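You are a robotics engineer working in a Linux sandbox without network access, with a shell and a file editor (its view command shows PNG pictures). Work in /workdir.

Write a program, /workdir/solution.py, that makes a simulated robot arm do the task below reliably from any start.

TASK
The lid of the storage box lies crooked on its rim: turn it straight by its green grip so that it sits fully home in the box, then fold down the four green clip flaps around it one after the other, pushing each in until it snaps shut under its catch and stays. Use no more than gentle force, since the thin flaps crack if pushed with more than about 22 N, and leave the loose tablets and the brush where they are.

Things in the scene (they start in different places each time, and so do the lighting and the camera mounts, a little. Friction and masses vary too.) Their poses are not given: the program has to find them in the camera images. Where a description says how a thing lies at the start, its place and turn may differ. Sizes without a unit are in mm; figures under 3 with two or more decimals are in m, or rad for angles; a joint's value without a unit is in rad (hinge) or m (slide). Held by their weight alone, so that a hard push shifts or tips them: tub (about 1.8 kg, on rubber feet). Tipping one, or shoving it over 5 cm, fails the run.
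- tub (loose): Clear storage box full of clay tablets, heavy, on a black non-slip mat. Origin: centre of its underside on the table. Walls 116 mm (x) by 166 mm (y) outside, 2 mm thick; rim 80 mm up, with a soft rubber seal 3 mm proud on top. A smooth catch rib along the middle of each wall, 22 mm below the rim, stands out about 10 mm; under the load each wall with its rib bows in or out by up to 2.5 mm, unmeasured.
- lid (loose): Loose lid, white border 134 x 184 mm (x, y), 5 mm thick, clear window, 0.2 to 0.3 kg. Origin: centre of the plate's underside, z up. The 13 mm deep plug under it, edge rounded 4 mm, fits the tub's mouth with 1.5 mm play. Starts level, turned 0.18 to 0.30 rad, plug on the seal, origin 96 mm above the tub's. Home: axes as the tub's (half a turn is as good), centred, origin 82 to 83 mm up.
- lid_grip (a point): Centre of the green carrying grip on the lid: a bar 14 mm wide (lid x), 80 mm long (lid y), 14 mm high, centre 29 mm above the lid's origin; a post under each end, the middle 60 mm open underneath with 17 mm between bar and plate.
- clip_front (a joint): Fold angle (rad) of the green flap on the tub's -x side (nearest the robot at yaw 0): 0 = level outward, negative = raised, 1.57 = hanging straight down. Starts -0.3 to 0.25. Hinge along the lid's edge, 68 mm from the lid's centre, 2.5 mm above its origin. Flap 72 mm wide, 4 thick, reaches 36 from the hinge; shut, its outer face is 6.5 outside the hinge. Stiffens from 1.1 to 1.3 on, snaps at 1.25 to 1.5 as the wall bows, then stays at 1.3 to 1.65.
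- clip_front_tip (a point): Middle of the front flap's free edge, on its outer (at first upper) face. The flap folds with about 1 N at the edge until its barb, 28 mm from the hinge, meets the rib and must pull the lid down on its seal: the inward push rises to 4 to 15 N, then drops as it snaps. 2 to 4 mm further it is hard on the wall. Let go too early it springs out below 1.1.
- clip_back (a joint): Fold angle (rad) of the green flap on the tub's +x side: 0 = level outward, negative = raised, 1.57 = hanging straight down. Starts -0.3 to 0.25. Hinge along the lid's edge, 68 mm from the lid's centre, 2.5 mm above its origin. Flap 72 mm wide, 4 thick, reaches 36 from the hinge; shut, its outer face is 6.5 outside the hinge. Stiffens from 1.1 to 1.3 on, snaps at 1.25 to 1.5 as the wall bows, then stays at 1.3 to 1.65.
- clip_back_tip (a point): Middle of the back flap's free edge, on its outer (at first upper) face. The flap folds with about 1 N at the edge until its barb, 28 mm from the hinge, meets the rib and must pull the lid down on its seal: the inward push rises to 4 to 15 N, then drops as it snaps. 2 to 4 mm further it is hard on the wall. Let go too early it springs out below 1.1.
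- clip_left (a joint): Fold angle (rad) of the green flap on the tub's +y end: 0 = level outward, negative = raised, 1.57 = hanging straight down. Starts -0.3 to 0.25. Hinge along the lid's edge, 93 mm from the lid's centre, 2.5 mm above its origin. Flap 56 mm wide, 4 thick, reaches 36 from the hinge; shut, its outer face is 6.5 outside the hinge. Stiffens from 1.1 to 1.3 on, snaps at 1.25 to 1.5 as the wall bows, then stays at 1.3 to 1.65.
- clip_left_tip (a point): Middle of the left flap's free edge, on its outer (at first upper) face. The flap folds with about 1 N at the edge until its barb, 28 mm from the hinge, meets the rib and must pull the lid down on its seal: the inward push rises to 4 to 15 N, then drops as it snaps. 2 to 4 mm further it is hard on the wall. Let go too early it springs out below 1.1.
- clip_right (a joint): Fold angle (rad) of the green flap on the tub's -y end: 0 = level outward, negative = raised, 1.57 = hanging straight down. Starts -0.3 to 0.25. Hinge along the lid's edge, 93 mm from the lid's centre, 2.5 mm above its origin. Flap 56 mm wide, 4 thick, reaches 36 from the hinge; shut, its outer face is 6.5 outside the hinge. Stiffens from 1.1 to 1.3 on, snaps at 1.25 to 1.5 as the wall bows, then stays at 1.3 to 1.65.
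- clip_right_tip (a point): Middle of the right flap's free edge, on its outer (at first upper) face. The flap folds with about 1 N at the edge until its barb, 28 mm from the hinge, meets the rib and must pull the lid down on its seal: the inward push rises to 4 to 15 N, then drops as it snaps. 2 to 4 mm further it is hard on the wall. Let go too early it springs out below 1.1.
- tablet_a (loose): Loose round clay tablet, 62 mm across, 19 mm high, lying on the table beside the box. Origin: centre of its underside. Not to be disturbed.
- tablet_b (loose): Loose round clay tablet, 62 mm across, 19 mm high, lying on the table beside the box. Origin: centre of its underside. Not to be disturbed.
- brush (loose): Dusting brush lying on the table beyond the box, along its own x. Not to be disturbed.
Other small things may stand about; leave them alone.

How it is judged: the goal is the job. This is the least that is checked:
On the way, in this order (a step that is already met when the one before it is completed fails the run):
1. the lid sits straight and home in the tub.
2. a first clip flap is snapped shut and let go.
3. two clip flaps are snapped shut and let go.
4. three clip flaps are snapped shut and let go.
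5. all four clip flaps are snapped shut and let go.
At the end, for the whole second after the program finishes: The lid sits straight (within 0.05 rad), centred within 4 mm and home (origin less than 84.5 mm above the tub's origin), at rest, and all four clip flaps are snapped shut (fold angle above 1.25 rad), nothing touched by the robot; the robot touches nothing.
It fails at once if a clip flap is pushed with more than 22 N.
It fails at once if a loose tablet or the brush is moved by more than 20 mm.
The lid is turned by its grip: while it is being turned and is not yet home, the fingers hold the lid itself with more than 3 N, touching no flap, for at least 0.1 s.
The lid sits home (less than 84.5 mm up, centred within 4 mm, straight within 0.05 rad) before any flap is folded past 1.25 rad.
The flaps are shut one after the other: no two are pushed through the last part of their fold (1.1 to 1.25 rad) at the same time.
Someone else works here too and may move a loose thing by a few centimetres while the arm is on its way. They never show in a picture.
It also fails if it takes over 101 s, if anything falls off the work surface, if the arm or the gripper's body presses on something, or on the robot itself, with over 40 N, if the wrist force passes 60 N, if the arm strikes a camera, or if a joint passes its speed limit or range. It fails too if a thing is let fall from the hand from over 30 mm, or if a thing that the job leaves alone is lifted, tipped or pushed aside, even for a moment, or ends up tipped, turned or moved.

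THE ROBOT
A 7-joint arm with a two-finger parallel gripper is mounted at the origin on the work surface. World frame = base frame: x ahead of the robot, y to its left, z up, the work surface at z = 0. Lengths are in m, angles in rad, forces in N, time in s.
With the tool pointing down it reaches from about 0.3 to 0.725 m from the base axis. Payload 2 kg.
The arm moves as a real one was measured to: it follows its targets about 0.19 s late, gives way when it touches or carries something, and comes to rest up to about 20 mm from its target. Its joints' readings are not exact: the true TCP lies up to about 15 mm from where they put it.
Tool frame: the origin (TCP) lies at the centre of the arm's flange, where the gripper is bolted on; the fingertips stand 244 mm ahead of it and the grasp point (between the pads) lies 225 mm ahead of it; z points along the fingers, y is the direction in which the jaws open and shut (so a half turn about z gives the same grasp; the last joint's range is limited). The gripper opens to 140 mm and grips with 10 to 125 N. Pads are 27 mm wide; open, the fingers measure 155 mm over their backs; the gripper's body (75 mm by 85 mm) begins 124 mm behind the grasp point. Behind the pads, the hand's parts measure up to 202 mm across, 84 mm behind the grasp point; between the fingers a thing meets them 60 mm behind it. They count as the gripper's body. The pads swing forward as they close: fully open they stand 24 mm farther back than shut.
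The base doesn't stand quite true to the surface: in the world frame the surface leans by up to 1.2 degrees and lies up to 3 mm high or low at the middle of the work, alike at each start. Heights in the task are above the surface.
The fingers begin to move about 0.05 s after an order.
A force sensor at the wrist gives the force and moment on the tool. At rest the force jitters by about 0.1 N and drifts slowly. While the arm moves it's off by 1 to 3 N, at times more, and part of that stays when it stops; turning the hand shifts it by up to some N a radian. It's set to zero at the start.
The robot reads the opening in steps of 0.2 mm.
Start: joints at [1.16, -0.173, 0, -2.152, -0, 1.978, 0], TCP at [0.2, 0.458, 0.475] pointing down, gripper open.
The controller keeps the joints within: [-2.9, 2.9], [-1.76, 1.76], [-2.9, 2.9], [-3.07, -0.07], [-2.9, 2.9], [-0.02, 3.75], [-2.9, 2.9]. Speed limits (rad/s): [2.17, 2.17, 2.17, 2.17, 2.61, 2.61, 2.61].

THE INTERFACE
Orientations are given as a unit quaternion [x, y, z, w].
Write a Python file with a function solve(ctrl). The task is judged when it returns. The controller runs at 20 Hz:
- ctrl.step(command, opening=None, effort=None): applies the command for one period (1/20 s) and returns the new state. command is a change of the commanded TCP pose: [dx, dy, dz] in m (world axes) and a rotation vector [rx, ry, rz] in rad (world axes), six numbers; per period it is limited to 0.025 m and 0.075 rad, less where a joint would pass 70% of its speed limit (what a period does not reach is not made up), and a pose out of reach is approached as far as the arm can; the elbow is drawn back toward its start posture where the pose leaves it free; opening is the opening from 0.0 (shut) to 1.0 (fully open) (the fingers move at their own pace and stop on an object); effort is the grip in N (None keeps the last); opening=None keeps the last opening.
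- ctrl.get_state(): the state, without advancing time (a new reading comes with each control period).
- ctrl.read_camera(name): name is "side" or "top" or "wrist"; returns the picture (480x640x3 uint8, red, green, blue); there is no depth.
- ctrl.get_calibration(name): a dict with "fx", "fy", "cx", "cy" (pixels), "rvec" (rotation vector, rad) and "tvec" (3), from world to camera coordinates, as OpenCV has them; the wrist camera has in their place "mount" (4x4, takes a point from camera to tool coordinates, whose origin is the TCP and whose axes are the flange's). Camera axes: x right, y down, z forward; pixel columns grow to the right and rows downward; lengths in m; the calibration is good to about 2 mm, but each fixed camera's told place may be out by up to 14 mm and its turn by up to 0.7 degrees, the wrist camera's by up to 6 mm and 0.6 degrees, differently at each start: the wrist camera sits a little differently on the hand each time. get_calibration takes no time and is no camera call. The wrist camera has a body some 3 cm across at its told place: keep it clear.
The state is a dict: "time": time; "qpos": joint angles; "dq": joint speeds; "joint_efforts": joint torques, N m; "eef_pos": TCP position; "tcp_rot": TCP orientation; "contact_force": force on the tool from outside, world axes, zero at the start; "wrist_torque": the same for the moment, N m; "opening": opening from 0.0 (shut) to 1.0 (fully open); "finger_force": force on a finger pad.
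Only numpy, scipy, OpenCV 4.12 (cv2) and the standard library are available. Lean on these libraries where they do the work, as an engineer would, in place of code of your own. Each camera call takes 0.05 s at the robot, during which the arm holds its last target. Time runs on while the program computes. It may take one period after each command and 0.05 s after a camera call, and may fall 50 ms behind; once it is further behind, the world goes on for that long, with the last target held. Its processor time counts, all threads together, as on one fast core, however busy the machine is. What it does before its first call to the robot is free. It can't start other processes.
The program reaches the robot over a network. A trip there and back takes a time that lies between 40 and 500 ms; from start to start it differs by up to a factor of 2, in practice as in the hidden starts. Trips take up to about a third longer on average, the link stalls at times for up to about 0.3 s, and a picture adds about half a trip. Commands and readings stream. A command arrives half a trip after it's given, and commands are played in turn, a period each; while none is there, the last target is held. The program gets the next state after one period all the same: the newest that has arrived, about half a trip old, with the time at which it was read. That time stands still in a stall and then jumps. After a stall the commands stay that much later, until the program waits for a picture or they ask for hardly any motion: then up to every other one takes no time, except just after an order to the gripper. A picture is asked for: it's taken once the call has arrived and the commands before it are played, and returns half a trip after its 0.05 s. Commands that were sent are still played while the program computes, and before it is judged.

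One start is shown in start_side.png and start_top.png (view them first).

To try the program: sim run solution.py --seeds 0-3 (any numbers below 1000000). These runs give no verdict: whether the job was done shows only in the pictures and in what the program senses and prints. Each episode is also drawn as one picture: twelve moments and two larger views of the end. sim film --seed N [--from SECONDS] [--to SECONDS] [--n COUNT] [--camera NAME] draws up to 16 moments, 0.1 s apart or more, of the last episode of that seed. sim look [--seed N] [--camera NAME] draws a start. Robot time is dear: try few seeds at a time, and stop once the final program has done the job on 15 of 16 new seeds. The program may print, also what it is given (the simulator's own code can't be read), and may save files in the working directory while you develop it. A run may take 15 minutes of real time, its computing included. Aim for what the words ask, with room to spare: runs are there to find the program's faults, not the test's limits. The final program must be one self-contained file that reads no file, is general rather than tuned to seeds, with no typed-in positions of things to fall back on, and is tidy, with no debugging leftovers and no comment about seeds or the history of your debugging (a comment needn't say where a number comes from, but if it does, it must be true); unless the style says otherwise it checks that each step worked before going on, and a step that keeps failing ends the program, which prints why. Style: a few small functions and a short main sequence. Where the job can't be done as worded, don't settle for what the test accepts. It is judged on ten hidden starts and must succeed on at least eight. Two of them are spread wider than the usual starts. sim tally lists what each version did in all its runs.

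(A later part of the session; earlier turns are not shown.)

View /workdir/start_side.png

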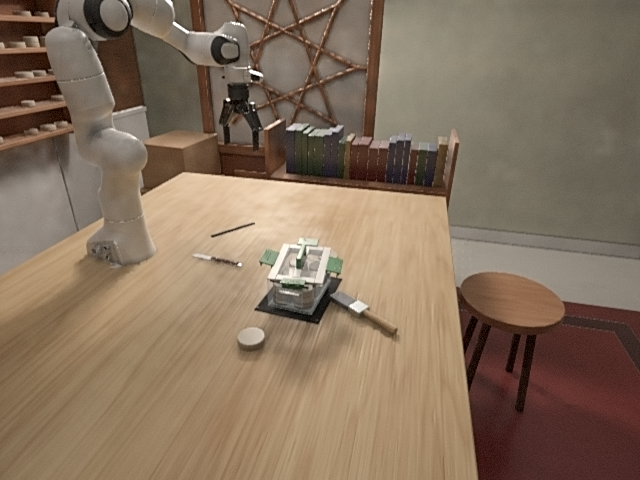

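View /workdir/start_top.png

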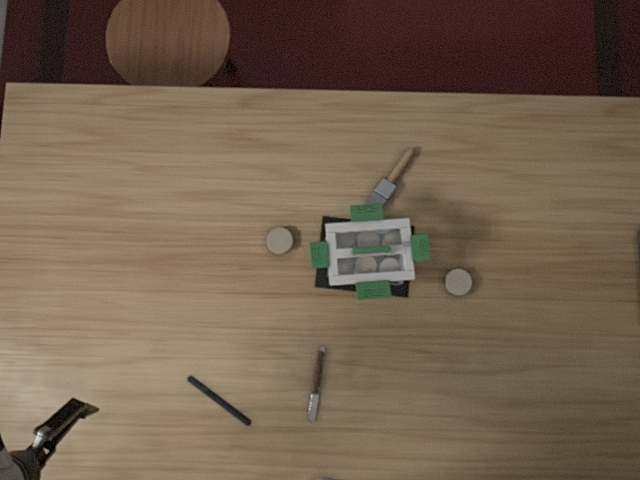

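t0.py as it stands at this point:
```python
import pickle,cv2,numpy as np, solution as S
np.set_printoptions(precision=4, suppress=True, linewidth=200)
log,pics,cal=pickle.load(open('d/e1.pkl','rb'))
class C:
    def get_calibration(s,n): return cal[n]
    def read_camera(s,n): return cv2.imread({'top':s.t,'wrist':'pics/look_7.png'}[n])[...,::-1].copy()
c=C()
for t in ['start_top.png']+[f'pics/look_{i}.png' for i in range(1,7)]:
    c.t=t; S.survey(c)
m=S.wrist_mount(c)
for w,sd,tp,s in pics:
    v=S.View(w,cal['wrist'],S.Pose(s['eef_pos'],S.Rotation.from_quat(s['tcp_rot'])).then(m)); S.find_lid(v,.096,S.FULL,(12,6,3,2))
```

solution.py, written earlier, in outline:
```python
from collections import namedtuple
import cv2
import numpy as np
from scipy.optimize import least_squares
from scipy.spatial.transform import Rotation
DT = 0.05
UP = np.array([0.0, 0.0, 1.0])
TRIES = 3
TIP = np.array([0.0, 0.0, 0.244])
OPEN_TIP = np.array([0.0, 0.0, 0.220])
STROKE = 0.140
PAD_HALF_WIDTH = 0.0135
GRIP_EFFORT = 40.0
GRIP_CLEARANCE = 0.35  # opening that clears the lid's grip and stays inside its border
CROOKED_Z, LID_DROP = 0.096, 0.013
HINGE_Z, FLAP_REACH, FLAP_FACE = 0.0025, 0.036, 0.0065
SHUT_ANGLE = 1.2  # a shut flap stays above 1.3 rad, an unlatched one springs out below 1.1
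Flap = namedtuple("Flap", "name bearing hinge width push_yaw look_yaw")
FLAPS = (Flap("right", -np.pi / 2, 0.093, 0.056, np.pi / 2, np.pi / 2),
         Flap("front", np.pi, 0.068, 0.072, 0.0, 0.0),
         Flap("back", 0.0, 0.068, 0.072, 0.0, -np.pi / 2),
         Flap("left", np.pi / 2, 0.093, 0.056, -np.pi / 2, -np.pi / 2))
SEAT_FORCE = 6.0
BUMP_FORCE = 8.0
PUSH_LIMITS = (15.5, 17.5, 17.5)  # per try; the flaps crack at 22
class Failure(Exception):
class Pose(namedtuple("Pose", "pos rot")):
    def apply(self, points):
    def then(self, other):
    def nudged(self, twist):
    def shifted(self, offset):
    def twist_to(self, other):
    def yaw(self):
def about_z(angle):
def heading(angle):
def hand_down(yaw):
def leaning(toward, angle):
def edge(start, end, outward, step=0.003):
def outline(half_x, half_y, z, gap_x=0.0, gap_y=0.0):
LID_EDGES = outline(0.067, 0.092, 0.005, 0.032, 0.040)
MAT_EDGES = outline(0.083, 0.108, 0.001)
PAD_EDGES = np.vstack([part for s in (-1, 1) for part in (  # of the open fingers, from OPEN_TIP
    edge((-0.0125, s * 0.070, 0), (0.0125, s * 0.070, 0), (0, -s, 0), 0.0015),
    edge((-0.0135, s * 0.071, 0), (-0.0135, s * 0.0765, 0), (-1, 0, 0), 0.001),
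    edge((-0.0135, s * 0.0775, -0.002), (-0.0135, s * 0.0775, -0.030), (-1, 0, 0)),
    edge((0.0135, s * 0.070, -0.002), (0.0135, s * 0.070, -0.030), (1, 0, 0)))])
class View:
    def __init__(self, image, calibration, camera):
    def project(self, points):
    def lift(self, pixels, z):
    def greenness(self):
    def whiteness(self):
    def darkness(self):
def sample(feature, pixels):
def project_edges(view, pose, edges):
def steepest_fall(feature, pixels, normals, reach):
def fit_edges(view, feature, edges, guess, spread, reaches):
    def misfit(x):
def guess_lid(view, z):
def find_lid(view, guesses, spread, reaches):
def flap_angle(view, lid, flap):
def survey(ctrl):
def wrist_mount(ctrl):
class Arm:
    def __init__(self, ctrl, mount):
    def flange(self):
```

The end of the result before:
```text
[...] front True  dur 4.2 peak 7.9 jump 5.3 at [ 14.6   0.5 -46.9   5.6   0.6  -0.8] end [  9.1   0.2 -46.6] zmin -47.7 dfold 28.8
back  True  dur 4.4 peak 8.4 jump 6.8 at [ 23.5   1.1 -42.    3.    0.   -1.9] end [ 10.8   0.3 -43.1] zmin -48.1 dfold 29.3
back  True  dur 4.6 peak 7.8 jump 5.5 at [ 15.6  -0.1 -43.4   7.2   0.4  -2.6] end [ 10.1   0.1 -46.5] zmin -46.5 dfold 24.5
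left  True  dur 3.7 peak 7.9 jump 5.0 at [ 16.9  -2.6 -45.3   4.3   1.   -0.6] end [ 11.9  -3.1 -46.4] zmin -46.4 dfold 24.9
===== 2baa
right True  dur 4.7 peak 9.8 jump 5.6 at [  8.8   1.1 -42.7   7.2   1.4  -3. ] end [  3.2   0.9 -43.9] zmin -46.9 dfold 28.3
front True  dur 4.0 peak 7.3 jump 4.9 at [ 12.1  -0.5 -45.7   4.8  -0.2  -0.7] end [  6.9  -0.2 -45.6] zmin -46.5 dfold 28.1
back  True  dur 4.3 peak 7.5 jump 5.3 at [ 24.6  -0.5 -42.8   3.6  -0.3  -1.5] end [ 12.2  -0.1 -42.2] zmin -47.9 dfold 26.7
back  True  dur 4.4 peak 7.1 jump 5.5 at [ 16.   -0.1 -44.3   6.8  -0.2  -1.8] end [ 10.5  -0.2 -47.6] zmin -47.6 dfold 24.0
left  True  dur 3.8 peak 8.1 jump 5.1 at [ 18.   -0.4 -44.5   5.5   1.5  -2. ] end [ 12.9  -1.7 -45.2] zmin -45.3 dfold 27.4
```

```bash
cd /workdir; cat > t1.py <<'E'
import pickle,cv2,sys,numpy as np, solution as S, io, contextlib
from solution import *
np.set_printoptions(precision=4, suppress=True, linewidth=200)
for tag in sys.argv[1:]:
    log,pics,cal,s0=pickle.load(open(f'd/{tag}.pkl','rb')); print(tag)
    class C:
        def get_calibration(s,n): return cal[n]
        def read_camera(s,n): return [p for p in pics if p[0]==n][0][1]
    with contextlib.redirect_stdout(io.StringIO()): m=S.wrist_mount(C()); l0,*_=S.survey(C())
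    z=None
    for n,w,s in [p for p in pics if p[0]=='wrist'][1:]:
        v=S.View(w,cal['wrist'],S.Pose(s['eef_pos'],S.Rotation.from_quat(s['tcp_rot'])).then(m))
        with contextlib.redirect_stdout(io.StringIO()): lid=S.find_lid(v,guess_lid(v,.096),np.array([0.02, 0.02, 0.02, 0.03, 0.03, 0.1]),(12,6,3,2))
        z=z or lid.pos[2]; h=.096 if lid.pos[2]>z-.006 else .083
        dark=np.maximum(v.darkness(),.6*np.median(v.darkness()))
        sup,mat=fit_edges(v,dark,MAT_EDGES,Pose(lid.apply(-h*UP),lid.rot*about_z(-.22 if h>.09 else 0)),np.array([.01,.01,0,0,0,.1]),(12,6,3,2))
        prev=[l[2] for l in log if l[2]['time']<s['time']][-1]
        print('  %.2f %.2f'%(s['time'],s['time']-prev['time']),lid.pos,lid.rot.as_euler('zyx'),'mat',round(mat.yaw-lid.yaw,3),(mat.pos-lid.apply(-h*UP))[:2],round(sup,2),'dq %.3f'%abs(s['dq']).max())
E
python3 t1.py a6dc 3b6e b17a 2baa
python3 -c "
import cv2,numpy as np,pickle
log,pics,cal=pickle.load(open('d/e1.pkl','rb'))
P=[(cv2.imread('pics/look_8.png'),pics[5][1][...,::-1])]
for t in ('3b6e','b17a','2baa'):
    p=[x[1][...,::-1] for x in pickle.load(open(f'd/{t}.pkl','rb'))[1] if x[0]=='side']; P.append((p[0],p[-1]))
cv2.imwrite('m.png',np.hstack([cv2.resize(cv2.addWeighted(a,.5,b,.5,0)[190:390,220:430],None,fx=2.3,fy=2.3) for a,b in P]))
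"
```

View /workdir/m.png

View /workdir/d/3b6e.png

```text
a6dc
  4.05 0.23 [0.5766 0.0901 0.1033] [ 0.5658 -0.0122 -0.0084] mat -0.226 [-0.0012 -0.0006] 0.13 dq 0.101
  5.68 0.22 [0.577  0.0895 0.1035] [ 0.566  -0.0113 -0.0086] mat -0.226 [-0.0013 -0.0004] 0.17 dq 0.070
  22.13 0.20 [0.578  0.0887 0.0906] [ 0.3395 -0.0106 -0.0099] mat -0.001 [0.0015 0.0012] 0.28 dq 0.002
  40.12 0.45 [0.5771 0.0881 0.0901] [ 0.3349 -0.0065 -0.0117] mat 0.003 [0.0018 0.0011] 0.39 dq 0.003
  57.77 0.22 [0.5776 0.0889 0.09  ] [ 0.3371 -0.0206 -0.0101] mat 0.001 [ 0.0017 -0.0084] 0.37 dq 0.003
  76.02 0.28 [0.5764 0.0887 0.0905] [ 0.3367 -0.0048 -0.0141] mat -0.001 [0.0015 0.0019] 0.37 dq 0.010
  92.73 0.22 [0.5777 0.0891 0.0905] [ 0.336  -0.0065 -0.0151] mat -0.001 [-0.0039  0.0006] 0.34 dq 0.012
3b6e
  4.63 0.27 [ 0.5537 -0.1502  0.102 ] [-0.1409 -0.0052 -0.0093] mat -0.268 [-0.006  -0.0035] 0.24 dq 0.186
  7.34 0.26 [ 0.5543 -0.1497  0.1027] [-0.1389 -0.0097 -0.0163] mat -0.226 [-0.0097 -0.0007] 0.12 dq 0.069
  19.65 0.32 [ 0.5492 -0.1533  0.0898] [-0.4096 -0.005  -0.0147] mat 0.004 [ 0.0017 -0.0035] 0.26 dq 0.003
  30.02 0.47 [ 0.5499 -0.1525  0.0894] [-0.4072 -0.0009 -0.0182] mat -0.0 [ 0.0016 -0.0042] 0.38 dq 0.002
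  40.27 0.25 [ 0.5501 -0.1518  0.09  ] [-0.4082 -0.007  -0.0304] mat 0.0 [-0.003  -0.0072] 0.38 dq 0.018
  50.35 0.33 [ 0.5469 -0.1523  0.0898] [-0.4101  0.0107 -0.0243] mat -0.0 [ 0.0025 -0.0019] 0.29 dq 0.035
  62.65 0.36 [ 0.5481 -0.1529  0.0897] [-0.4108  0.0092 -0.0234] mat -0.0 [ 0.0014 -0.0015] 0.41 dq 0.033
  71.92 0.28 [ 0.5503 -0.1512  0.0905] [-0.4076  0.0026 -0.0239] mat 0.002 [ 0.0033 -0.002 ] 0.4 dq 0.005
b17a
  4.47 0.27 [ 0.5829 -0.078   0.1019] [-0.1561  0.001  -0.0044] mat -0.186 [-0.0041 -0.0031] 0.21 dq 0.145
  7.27 0.34 [ 0.5839 -0.0782  0.1024] [-0.1569 -0.0045 -0.0133] mat -0.185 [-0.0047 -0.0028] 0.15 dq 0.060
  19.51 0.54 [ 0.5811 -0.0804  0.0896] [-0.3395  0.0096 -0.0108] mat -0.002 [ 0.0019 -0.0035] 0.28 dq 0.002
  29.74 0.38 [ 0.5809 -0.08    0.0892] [-0.3426  0.0064 -0.0133] mat 0.001 [ 0.0017 -0.0039] 0.38 dq 0.002
  40.22 0.27 [ 0.587  -0.0791  0.0898] [-0.3434 -0.0081 -0.0096] mat 0.001 [-0.0053 -0.0072] 0.38 dq 0.038
  50.85 0.30 [ 0.5804 -0.079   0.0886] [-0.3476 -0.0082 -0.0273] mat 0.001 [ 0.0024 -0.0015] 0.33 dq 0.052
  62.72 0.35 [ 0.5815 -0.0799  0.0888] [-0.3481 -0.0059 -0.0263] mat 0.003 [ 0.0017 -0.0014] 0.41 dq 0.044
  71.91 0.26 [ 0.5836 -0.0788  0.0903] [-0.3429 -0.0116 -0.026 ] mat 0.004 [ 0.0029 -0.0016] 0.49 dq 0.006
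2baa
  4.22 0.27 [ 0.5893 -0.0187  0.102 ] [ 0.2451 -0.0031 -0.0013] mat -0.2 [ 0.0011 -0.0015] 0.2 dq 0.166
  6.96 0.26 [ 0.5899 -0.0183  0.1025] [ 0.2432 -0.0151 -0.0089] mat -0.196 [ 0.0001 -0.0019] 0.1 dq 0.059
  18.07 0.30 [ 0.5914 -0.0207  0.089 ] [ 0.0432 -0.0057 -0.0082] mat 0.001 [ 0.0027 -0.0011] 0.33 dq 0.002
  28.26 0.28 [ 0.5915 -0.0185  0.0886] [ 0.0454 -0.0056 -0.013 ] mat -0.001 [ 0.0024 -0.0031] 0.38 dq 0.004
  38.29 0.23 [ 0.5959 -0.0176  0.0897] [ 0.0466 -0.01   -0.0119] mat -0.001 [-0.0023 -0.0088] 0.4 dq 0.026
  48.42 0.27 [ 0.5903 -0.0179  0.0894] [ 0.0435 -0.0065 -0.0268] mat 0.0 [ 0.0025 -0.0004] 0.3 dq 0.041
  60.07 0.29 [ 0.5907 -0.0189  0.0899] [ 0.0421 -0.0036 -0.0274] mat -0.001 [ 0.0018 -0.0005] 0.38 dq 0.038
  69.71 0.45 [ 0.5928 -0.0174  0.0901] [ 0.0439 -0.0048 -0.0278] mat 0.001 [0.0059 0.0003] 0.35 dq 0.004
```

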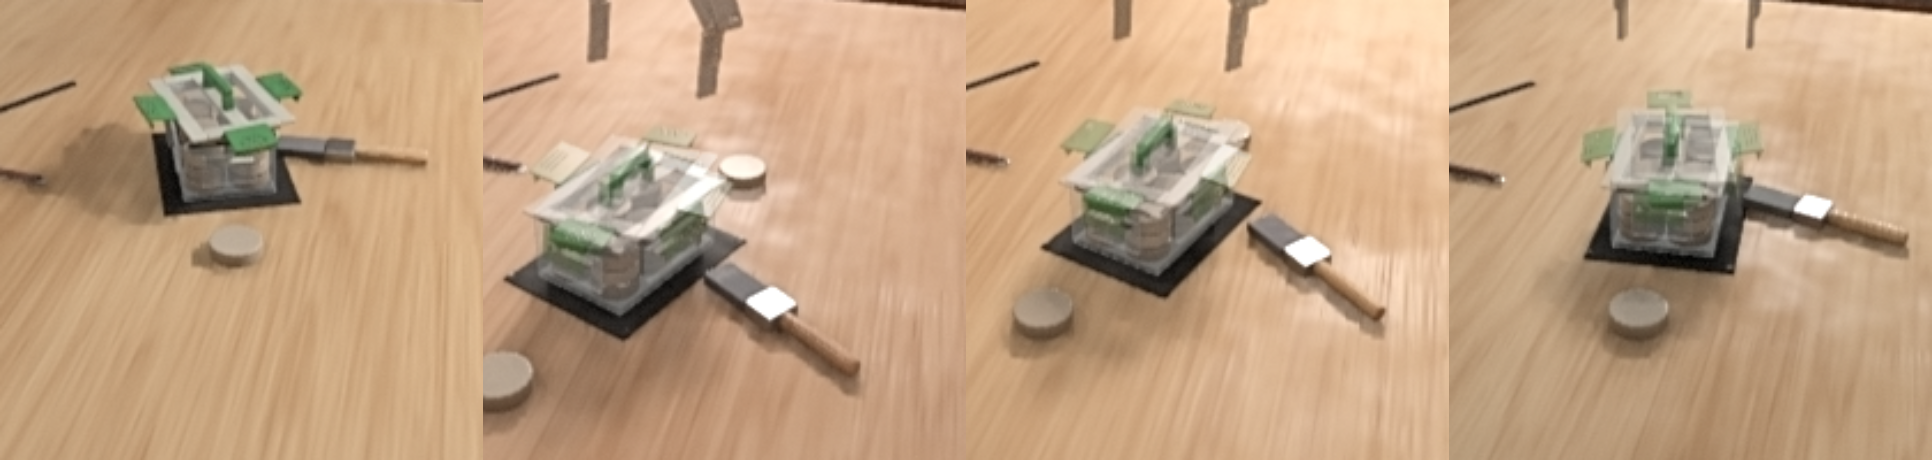

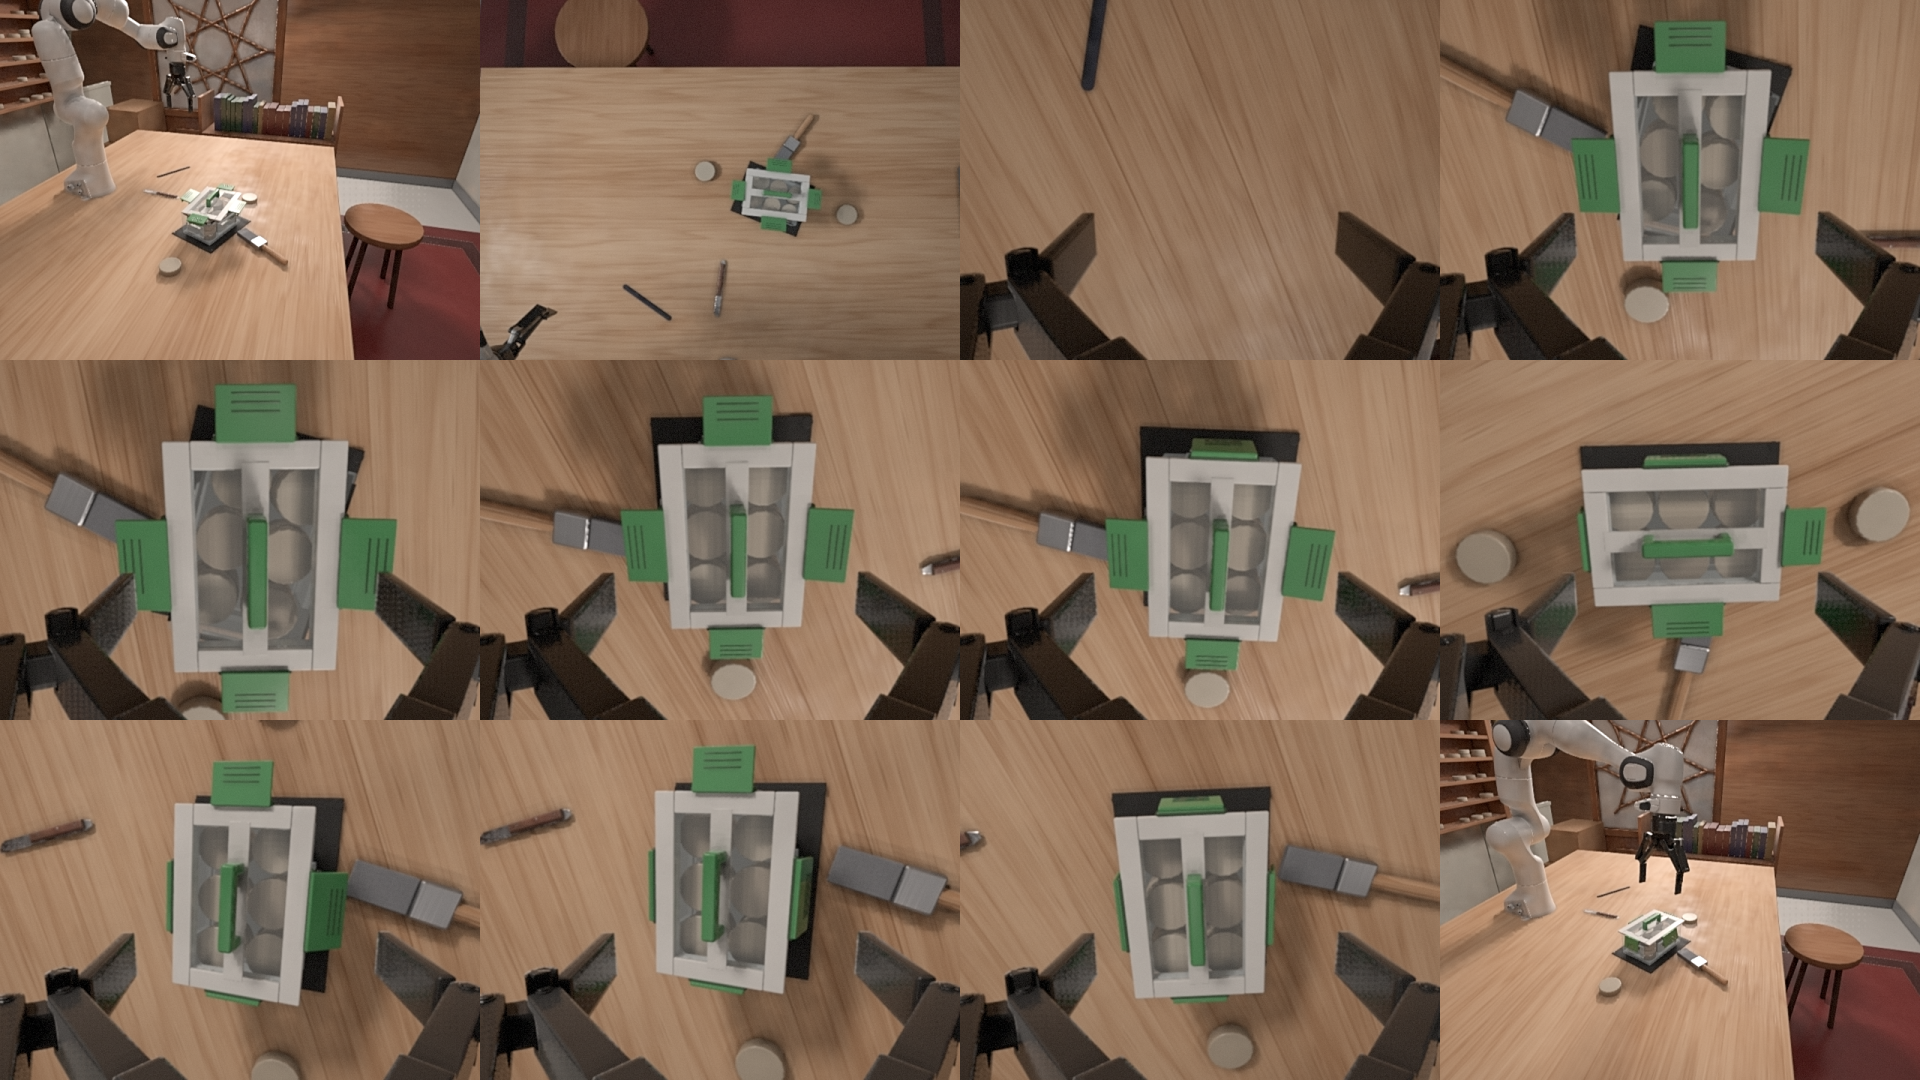

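```bash
cd /workdir; mkdir -p L; for s in $(seq 100 139); do f=$(sim look --seed $s --camera top | awk '{print $2}'); cp $f L/t$s.png; done; for s in $(seq 100 119); do f=$(sim look --seed $s --camera wrist | awk '{print $2}'); cp $f L/w$s.png; done
cat > t0.py <<'E'
import pickle,cv2,glob,numpy as np, solution as S
np.set_printoptions(precision=4, suppress=True, linewidth=200)
log,pics,cal,_=pickle.load(open('d/2baa.pkl','rb'))
class C:
    def get_calibration(s,n): return cal[n]
    def read_camera(s,n): return cv2.imread(s.t)[...,::-1].copy()
c=C()
for t in ['start_top.png']+sorted(glob.glob('L/*.png')):
    c.t=t; print(t,end=' ')
    try: (S.wrist_mount if t[2]=='w' else S.survey)(c)
    except S.Failure as f: print('FAIL',f)
a=[cv2.imread(t)[130:370,200:440] for t in sorted(glob.glob('L/t*.png'))]
cv2.imwrite('m.png',np.vstack([np.hstack(a[i:i+8]) for i in range(0,40,8)]))
E
python3 t0.py | sed 's/array//g' | cut -c1-150
```

View /workdir/m.png

```text
start_top.png DBG lid [ 0.5525 -0.0651  0.1337] [ 0.0929  0.     -0.    ] 1.0
DBG mat [(-0.181, 0.5, ([-0.0056,  0.0024, -0.1022])), (0.025, 0.18, ([ 0.0073, -0.0066, -0.0909]))]
L/t100.png DBG lid [0.5813 0.0603 0.1118] [-0.0329  0.     -0.    ] 1.0
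DBG mat [(-0.285, 0.42, ([-0.0054, -0.0001, -0.1   ])), (0.013, 0.11, ([ 0.0121,  0.0041, -0.0873]))]
L/t101.png DBG lid [0.613  0.0743 0.1355] [ 0.3069  0.     -0.    ] 1.0
DBG mat [(-0.218, 0.5, ([ 0.0012, -0.0049, -0.099 ])), (-0.003, 0.19, ([ 0.0137,  0.007 , -0.0882]))]
L/t102.png DBG lid [ 0.5672 -0.0316  0.0972] [ 0.1305  0.     -0.    ] 1.0
DBG mat [(-0.24, 0.43, ([-0.005 , -0.0006, -0.1007])), (0.197, 0.03, ([-0.0065,  0.0043, -0.161 ]))]
L/t103.png DBG lid [ 0.5209 -0.1072  0.1234] [ 0.582  0.    -0.   ] 1.0
DBG mat [(-0.257, 0.44, ([-0.0051,  0.0006, -0.0943])), (0.273, 0.07, ([ 0.0083,  0.0115, -0.0893]))]
L/t104.png DBG lid [0.5172 0.0444 0.1286] [-0.0562  0.     -0.    ] 1.0
DBG mat [(-0.222, 0.43, ([-0.0013, -0.002 , -0.0949])), (-0.044, 0.12, ([ 0.0188,  0.0021, -0.0607]))]
L/t105.png DBG lid [0.5978 0.048  0.1264] [ 0.2552  0.     -0.    ] 1.0
DBG mat [(-0.238, 0.44, ([-0.0032,  0.0014, -0.0952])), (0.007, 0.12, ([ 0.0075,  0.0094, -0.0424]))]
L/t106.png DBG lid [ 0.5323 -0.0136  0.1078] [ 0.2234  0.     -0.    ] 1.0
DBG mat [(-0.198, 0.49, ([-0.0076,  0.0002, -0.0989])), (0.003, 0.12, ([ 0.0056, -0.0024, -0.0993]))]
L/t107.png DBG lid [ 0.5647 -0.0678  0.0983] [ 0.5131  0.     -0.    ] 1.0
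DBG mat [(-0.296, 0.46, ([-0.0039,  0.0028, -0.0927])), (-0.089, 0.16, ([-0.0016, -0.0049, -0.2141]))]
L/t108.png DBG lid [ 0.5184 -0.0026  0.1337] [ 0.1588  0.     -0.    ] 1.0
DBG mat [(-0.28, 0.4, ([-0.0023,  0.0024, -0.0933])), (0.262, 0.03, ([-0.0023,  0.0082, -0.0977]))]
L/t109.png DBG lid [0.5823 0.0673 0.1247] [ 0.103  0.    -0.   ] 1.0
DBG mat [(-0.236, 0.43, ([-0.0034,  0.005 , -0.0972])), (0.178, 0.05, ([ 0.0012, -0.0078, -0.1366]))]
L/t110.png DBG lid [ 0.5066 -0.1096  0.123 ] [ 0.2906  0.     -0.    ] 1.0
DBG mat [(-0.26, 0.41, ([-0.0016, -0.004 , -0.0927])), (0.263, 0.06, ([ 0.0133,  0.0096, -0.0671]))]
L/t111.png DBG lid [ 0.489  -0.0732  0.1031] [ 0.4601  0.     -0.    ] 1.0
DBG mat [(-0.292, 0.43, ([-0.0048,  0.0034, -0.0957])), (0.011, 0.08, ([-0.0004, -0.006 , -0.1385]))]
L/t112.png DBG lid [0.5419 0.0706 0.1243] [-0.1678  0.     -0.    ] 1.0
DBG mat [(-0.205, 0.45, ([ 0.0005, -0.002 , -0.1001])), (-0.017, 0.15, ([ 0.0103,  0.0038, -0.067 ]))]
L/t113.png DBG lid [ 0.5329 -0.1587  0.1098] [ 0.3107  0.     -0.    ] 1.0
DBG mat [(-0.196, 0.47, ([-0.0035, -0.0072, -0.097 ])), (-0.078, 0.08, ([0.0023, 0.0206, 0.0366]))]
L/t114.png DBG lid [ 0.6138 -0.102   0.1375] [ 0.4115  0.     -0.    ] 1.0
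DBG mat [(-0.241, 0.48, ([-0.0011, -0.0025, -0.0976])), (0.21, 0.06, ([ 0.0128, -0.0015, -0.1875]))]
L/t115.png DBG lid [ 0.5869 -0.0499  0.1356] [ 0.5236  0.     -0.    ] 1.0
DBG mat [(-0.225, 0.44, ([ 0.0006,  0.0025, -0.096 ])), (0.058, 0.05, ([ 0.0046, -0.0062, -0.0959]))]
L/t116.png DBG lid [0.569  0.1687 0.1413] [ 0.6546  0.     -0.    ] 1.0
DBG mat [(-0.243, 0.47, ([-0.0009, -0.0002, -0.0947])), (-0.234, 0.2, ([-0.001 , -0.0012, -0.0812]))]
L/t117.png DBG lid [ 0.5127 -0.1224  0.1255] [ 0.1414  0.     -0.    ] 1.0
DBG mat [(-0.222, 0.47, ([-0.0038,  0.0002, -0.0991])), (0.193, 0.07, ([ 0.0127,  0.0014, -0.0976]))]
L/t118.png DBG lid [0.5226 0.1524 0.1164] [ 0.1119  0.     -0.    ] 1.0
DBG mat [(-0.284, 0.4, ([-0.0015,  0.0016, -0.0953])), (0.239, 0.05, ([-0.0143, -0.0058, -0.0959]))]
L/t119.png DBG lid [0.5206 0.0725 0.1352] [-0.0808  0.     -0.    ] 1.0
DBG mat [(-0.179, 0.48, ([-0.0029,  0.0015, -0.0968])), (0.165, 0.14, ([ 0.0147,  0.0154, -0.0836]))]
L/t120.png DBG lid [ 0.4692 -0.1785  0.103 ] [ 0.3838  0.     -0.    ] 1.0
DBG mat [(-0.223, 0.41, ([-0.0035, -0.0003, -0.0917])), (0.033, 0.13, ([ 0.0098, -0.0077, -0.2001]))]
L/t121.png DBG lid [ 0.5022 -0.0294  0.115 ] [ 0.3243  0.     -0.    ] 1.0
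DBG mat [(-0.218, 0.41, ([-0.005 , -0.0027, -0.0964])), (0.149, 0.06, ([ 0.0094,  0.0071, -0.0929]))]
L/t122.png DBG lid [ 0.602  -0.1077  0.0976] [ 0.0052  0.     -0.    ] 1.0
DBG mat [(-0.186, 0.49, ([-0.0048, -0.0012, -0.0955])), (0.059, 0.13, ([ 0.0078,  0.0128, -0.0918]))]
L/t123.png DBG lid [ 0.5609 -0.1746  0.1007] [-0.0155  0.     -0.    ] 1.0
DBG mat [(-0.212, 0.5, ([-0.0013, -0.0037, -0.097 ])), (0.308, 0.07, ([ 0.0102,  0.0131, -0.1148]))]
L/t124.png DBG lid [ 0.5515 -0.0336  0.1252] [ 0.4736  0.     -0.    ] 1.0
DBG mat [(-0.246, 0.41, ([-0.0027, -0.0069, -0.0912])), (0.266, 0.08, ([ 0.0022,  0.0257, -0.0986]))]
L/t125.png DBG lid [0.5267 0.1156 0.1203] [ 0.0744  0.     -0.    ] 1.0
DBG mat [(-0.278, 0.4, ([ 0.0003, -0.0033, -0.094 ])), (0.025, 0.07, ([-0.0005,  0.0072, -0.0794]))]
L/t126.png DBG lid [0.5927 0.0772 0.1054] [ 0.7076  0.     -0.    ] 1.0
DBG mat [(-0.287, 0.4, ([-0.0002,  0.004 , -0.0958])), (0.485, 0.07, ([-0.0138, -0.0145,  0.0861]))]
L/t127.png DBG lid [ 0.579  -0.1142  0.1048] [ 0.6192  0.     -0.    ] 1.0
DBG mat [(-0.277, 0.43, ([-0.0025,  0.0005, -0.0917])), (0.292, 0.06, ([ 0.0106,  0.0129, -0.0786]))]
L/t128.png DBG lid [ 0.5907 -0.0622  0.1051] [ 0.2302  0.     -0.    ] 1.0
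DBG mat [(-0.278, 0.42, ([ 0.0039, -0.0001, -0.098 ])), (0.206, 0.04, ([-0.0052, -0.0044, -0.0955]))]
L/t129.png DBG lid [ 0.5014 -0.1332  0.1178] [ 0.5796  0.     -0.    ] 1.0
DBG mat [(-0.216, 0.45, ([-0.0036, -0.006 , -0.0974])), (0.269, 0.08, ([ 0.0061,  0.0085, -0.0902]))]
L/t130.png DBG lid [ 0.5237 -0.0349  0.1007] [ 0.1721  0.     -0.    ] 1.0
DBG mat [(-0.233, 0.45, ([-0.0067, -0.0001, -0.1003])), (-0.003, 0.11, ([ 0.007 , -0.0058, -0.0751]))]
L/t131.png DBG lid [0.6015 0.0641 0.1112] [-0.0171  0.     -0.    ] 1.0
DBG mat [(-0.249, 0.47, ([-0.0004, -0.0074, -0.0978])), (0.218, 0.07, ([-0.0014,  0.0122, -0.0907]))]
L/t132.png DBG lid [0.5783 0.0635 0.1162] [ 0.6418  0.     -0.    ] 1.0
DBG mat [(-0.288, 0.45, ([-0.0075, -0.0025, -0.0947])), (0.002, 0.11, ([ 0.0064,  0.0016, -0.0837]))]
L/t133.png DBG lid [ 0.5078 -0.0613  0.1038] [ 0.3761  0.     -0.    ] 1.0
DBG mat [(-0.278, 0.42, ([-0.0058, -0.0019, -0.0972])), (0.249, 0.06, ([ 0.0091,  0.0121, -0.0948]))]
L/t134.png DBG lid [ 0.4963 -0.0778  0.1148] [ 0.5135  0.     -0.    ] 1.0
DBG mat [(-0.254, 0.41, ([-0.0007, -0.0011, -0.0965])), (0.347, 0.06, ([ 0.0088,  0.0181, -0.0958]))]
L/t135.png DBG lid [0.5649 0.0406 0.1106] [ 0.6603  0.     -0.    ] 1.0
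DBG mat [(-0.236, 0.46, ([-0.0047,  0.0023, -0.0928])), (0.271, 0.06, ([ 0.0059, -0.0206, -0.103 ]))]
L/t136.png DBG lid [ 0.5195 -0.0805  0.1268] [ 0.1313  0.     -0.    ] 1.0
DBG mat [(-0.2, 0.39, ([-0.0022, -0.0008, -0.1032])), (-0.118, 0.08, ([ 0.0041, -0.0129,  0.011 ]))]
L/t137.png DBG lid [ 0.5937 -0.074   0.1036] [ 0.3616  0.     -0.    ] 1.0
DBG mat [(-0.217, 0.5, ([-0.0024, -0.0009, -0.0973])), (-0.186, 0.16, ([-0.0039, -0.0035, -0.0507]))]
L/t138.png DBG lid [0.564  0.1687 0.1076] [ 0.5891  0.     -0.    ] 0.99
DBG mat [(-0.197, 0.47, ([-0.0037, -0.0013, -0.1018])), (0.03, 0.16, ([ 0.0045,  0.0126, -0.0908]))]
L/t139.png DBG lid [0.5525 0.0353 0.1034] [-0.1402  0.     -0.    ] 1.0
DBG mat [(-0.202, 0.44, ([-0.0036,  0.0048, -0.0979])), (0.065, 0.07, ([ 0.0025, -0.0078, -0.0423]))]
L/w100.png DBG pads [ 0.0031  0.0005 -0.0022] [ 0.0001 -0.      0.0084] 0.5348837209302325
L/w101.png DBG pads [ 0.002  -0.0006 -0.0036] [-0.     -0.0001 -0.0052] 0.5348837209302325
L/w102.png DBG pads [-0.0032  0.0003  0.0034] [-0.     -0.0002 -0.0005] 0.5348837209302325
L/w103.png DBG pads [ 0.0021 -0.0028 -0.0014] [ 0.0001 -0.0002  0.0043] 0.5348837209302325
L/w104.png DBG pads [ 0.0022  0.0011 -0.0029] [ 0.     -0.0001  0.0011] 0.5348837209302325
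L/w105.png DBG pads [-0.0019 -0.0052 -0.0027] [-0.0001 -0.0001 -0.0082] 0.5348837209302325
L/w106.png DBG pads [-0.001  -0.0003 -0.0036] [ 0.     -0.0001  0.002 ] 0.5348837209302325
L/w107.png DBG pads [-0.0007 -0.001   0.0004] [ 0.0003 -0.0004 -0.0018] 0.5813953488372093
L/w108.png DBG pads [0.0033 0.0007 0.0017] [ 0.0002 -0.0001  0.0057] 0.5348837209302325
L/w109.png DBG pads [-0.0023 -0.0059 -0.0026] [ 0.     -0.0003  0.009 ] 0.5348837209302325
L/w110.png DBG pads [ 0.0026 -0.     -0.0045] [ 0.     -0.0002  0.0014] 0.5348837209302325
L/w111.png DBG pads [ 0.0007 -0.0011 -0.0024] [ 0.0001  0.0001 -0.0058] 0.5348837209302325
L/w112.png DBG pads [-0.0016 -0.0034 -0.003 ] [-0.0005  0.0001 -0.0058] 0.6395348837209303
L/w113.png DBG pads [-0.0058 -0.0013 -0.0023] [ 0.0001 -0.0002  0.0053] 0.5348837209302325
L/w114.png DBG pads [ 0.0009 -0.0001  0.0016] [ 0.     -0.0002 -0.0008] 0.5348837209302325
L/w115.png DBG pads [-0.0039  0.0006  0.0043] [0.0002 0.0001 0.0042] 0.5465116279069767
L/w116.png DBG pads [-0.006   0.003  -0.0008] [-0.     -0.0002  0.0079] 0.5348837209302325
L/w117.png DBG pads [-0.0031 -0.0007  0.0037] [ 0.     -0.0003  0.0032] 0.5581395348837209
L/w118.png DBG pads [-0.0008  0.0019  0.0004] [ 0.     -0.0004  0.0086] 0.6511627906976745
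L/w119.png DBG pads [ 0.0057 -0.0015 -0.0043] [ 0.0002 -0.0002  0.0083] 0.5348837209302325
```

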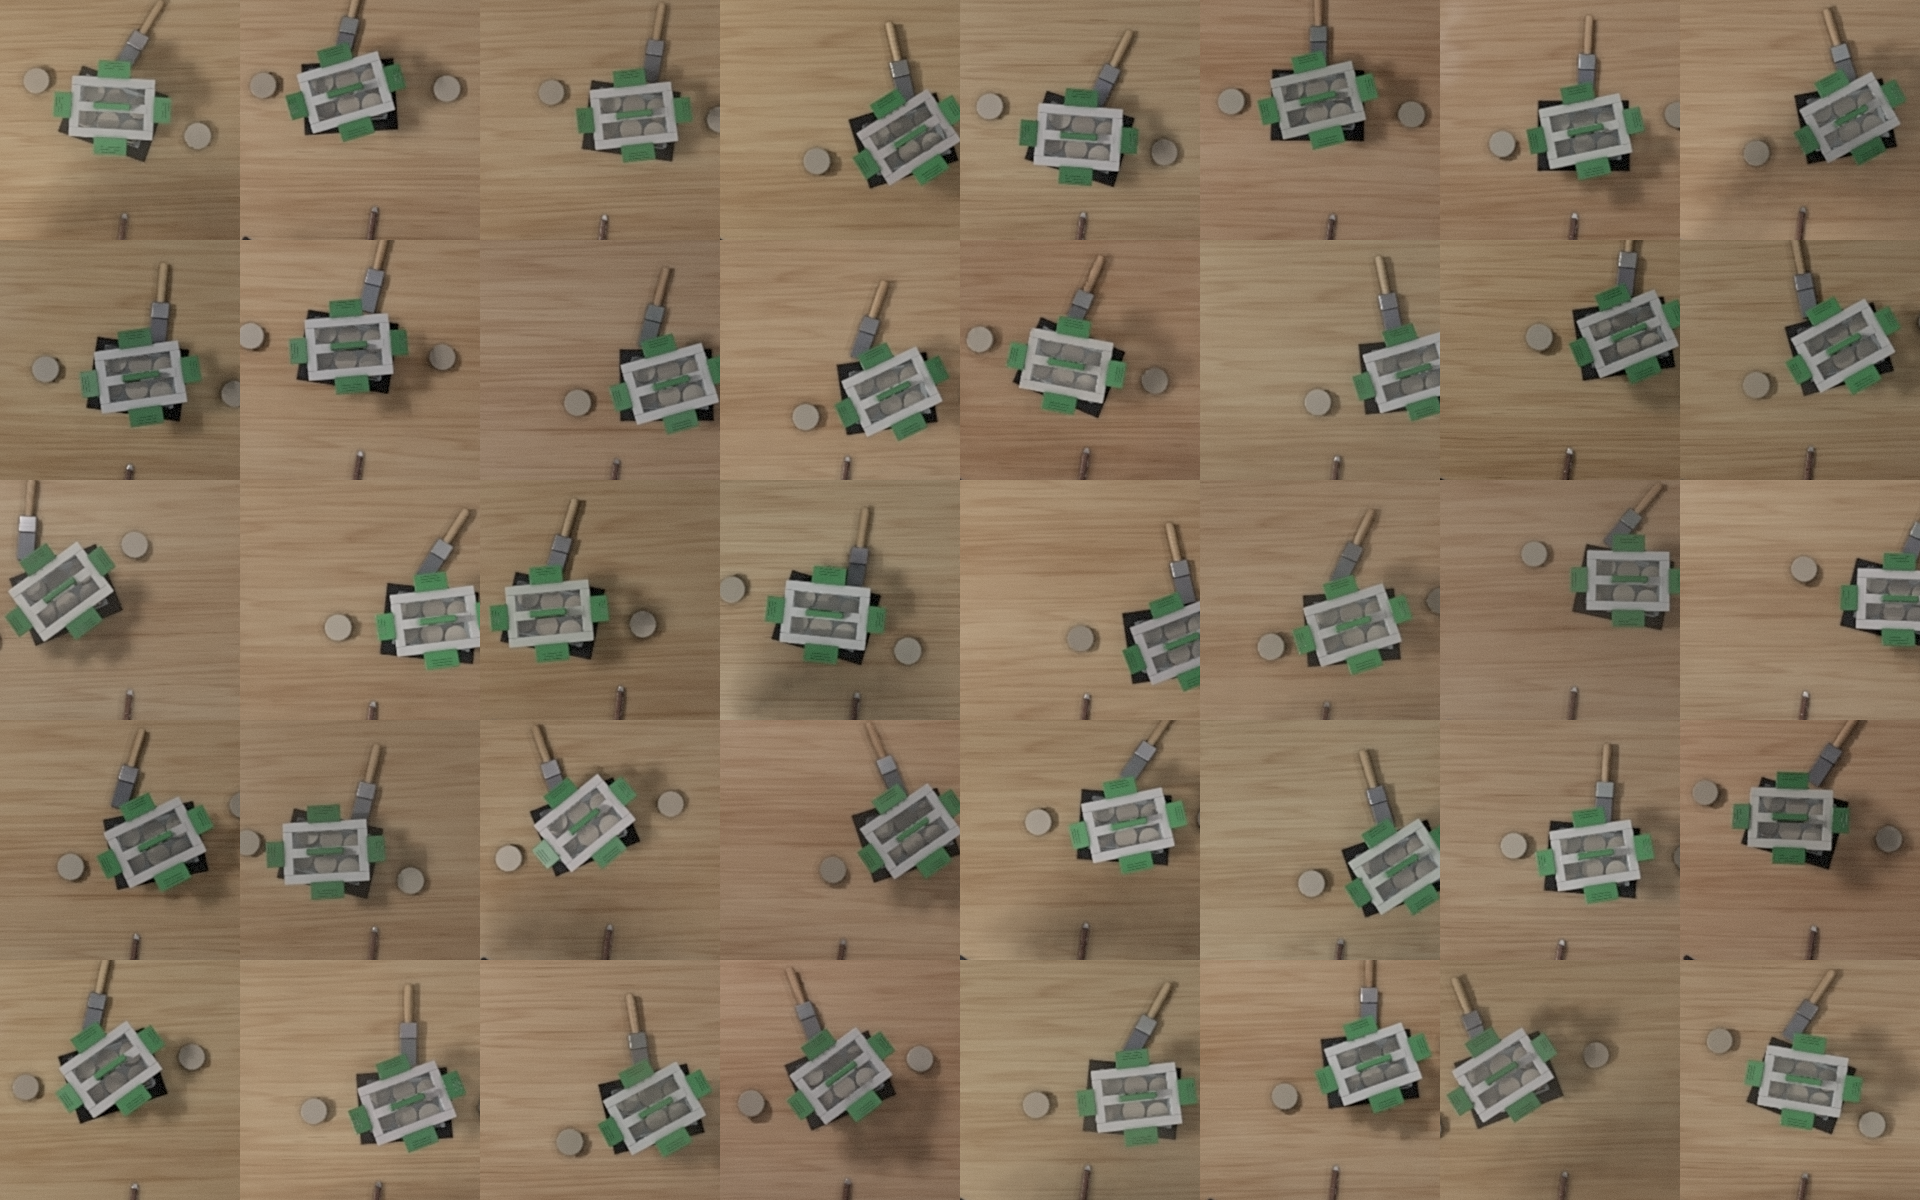

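```bash
cd /workdir; cat > t2.py <<'E'
import pickle,cv2,glob,numpy as np
from solution import *
np.set_printoptions(precision=1, suppress=True, linewidth=250)
for t in ('a6dc','3b6e','b17a','2baa'):
    log,pics,cal,_=pickle.load(open(f'd/{t}.pkl','rb')); c=cal['wrist']; told=c['mount']
    v=View([p for p in pics if p[0]=='wrist'][0][1],c,Pose(told[:3,3],Rotation.from_matrix(told[:3,:3])))
    s,p=fit_edges(v,v.darkness(),PAD_EDGES,Pose(OPEN_TIP,Rotation.identity()),np.array([0.01,0.01,0.01,0.003,0.003,0.01]),(20,10,4,2))
    px,n=project_edges(v,p,PAD_EDGES); f,b=steepest_fall(v.darkness(),px,n,6); r=((f-px)*n).sum(1)
    print(s,(p.pos-OPEN_TIP)*1000); print(r[:43]); print(r[43:])
E
python3 t2.py
```

```text
0.5348837209302325 [ 2.   4.  -2.5]
[-0.1 -0.1  0.1  0.4  0.2 -0.   0.2 -0.1 -0.  -0.  -0.  -0.3 -0.1  0.1  0.  -0.1 -0.5  0.  -0.   0.  -0.   0.2  0.  -1.7 -1.5 -1.6 -1.7 -1.7 -1.6 -1.6 -1.6 -1.5 -1.5 -1.9 -1.8 -2.  -2.2 -2.2 -2.  -2.3 -2.1 -2.2 -2.4]
[ 0.   0.3  0.  -0.1 -0.3 -0.3  0.1 -0.  -0.1 -0.2  0.3  0.1 -0.1 -0.2 -0.1  0.4 -0.  -0.   0.   0.1  0.1  0.1  0.  -1.6 -1.4 -1.4 -1.5 -1.4 -1.3 -1.4 -1.4 -1.6 -1.6 -1.7 -1.7 -1.8 -1.8 -1.9 -1.7 -1.9 -1.9 -1.9 -1.8]
0.5697674418604651 [ 2.9 -1.3 -3.3]
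[-0.  -0.4 -0.4 -0.2 -0.1 -0.3 -0.3  0.   0.1  0.   0.2 -0.1  0.   0.  -0.3  0.   0.   0.2  0.1  0.3  0.3  0.4  0.3 -1.3 -1.3 -1.2 -1.3 -1.1 -0.9 -0.9 -1.  -1.  -0.7 -2.9 -2.7 -2.7 -2.9 -2.9 -3.2 -3.1 -3.2 -3.3 -3.4]
[-0.  -0.4 -0.2  0.1  0.1  0.  -0.3  0.   0.   0.   0.4  0.3  0.1  0.  -0.1 -0.2 -0.2  0.3  0.3  0.3 -0.1 -0.3 -0.5 -1.8 -1.8 -2.  -2.1 -2.  -2.3 -2.3 -2.3 -2.4 -2.2 -1.9 -1.7 -2.  -2.3 -1.9 -1.9 -1.7 -1.9 -1.6 -1.5]
0.5348837209302325 [ 3.9 -1.3 -0.9]
[ 0.1  0.3  0.2  0.1 -0.1 -0.   0.   0.1 -0.  -0.2 -0.   0.1 -0.3 -0.1 -0.  -0.3 -0.4 -0.  -0.   0.1  0.1 -0.  -0.  -1.5 -1.5 -1.6 -1.8 -1.4 -1.5 -1.6 -1.3 -1.7 -1.6 -2.1 -2.4 -2.2 -2.2 -2.5 -2.4 -2.3 -2.3 -2.2 -2.5]
[-0.1 -0.3 -0.1  0.2  0.1  0.  -0.  -0.2 -0.4  0.1 -0.1 -0.1 -0.  -0.1  0.2  0.1  0.1  0.3  0.3  0.2  0.1 -0.1 -0.2 -1.6 -1.7 -1.7 -1.7 -1.5 -1.8 -1.6 -1.7 -1.6 -1.5 -1.5 -1.3 -2.  -1.9 -2.1 -2.1 -1.9 -2.1 -2.1 -2. ]
0.5348837209302325 [-0.7  0.1 -4.4]
[-0.3  0.1  0.1 -0.2  0.1  0.1 -0.  -0.3 -0.3 -0.1  0.   0.3  0.2  0.1  0.   0.1  0.3  0.2  0.1  0.1  0.2 -0.3 -0.4 -1.7 -1.8 -1.7 -1.5 -1.9 -1.7 -1.6 -1.7 -1.5 -1.4 -2.3 -2.2 -2.2 -2.1 -2.2 -2.4 -2.6 -2.6 -2.4 -2.4]
[ 0.1 -0.1 -0.2 -0.   0.1 -0.  -0.1 -0.1  0.1  0.  -0.  -0.1 -0.2  0.3  0.1 -0.  -0.1  0.   0.1  0.1  0.   0.1 -0.1 -1.9 -1.8 -1.9 -2.  -1.8 -1.9 -2.  -1.9 -2.  -2.1 -1.7 -1.6 -1.6 -1.6 -1.4 -1.5 -1.6 -1.6 -1.6 -1.4]
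```

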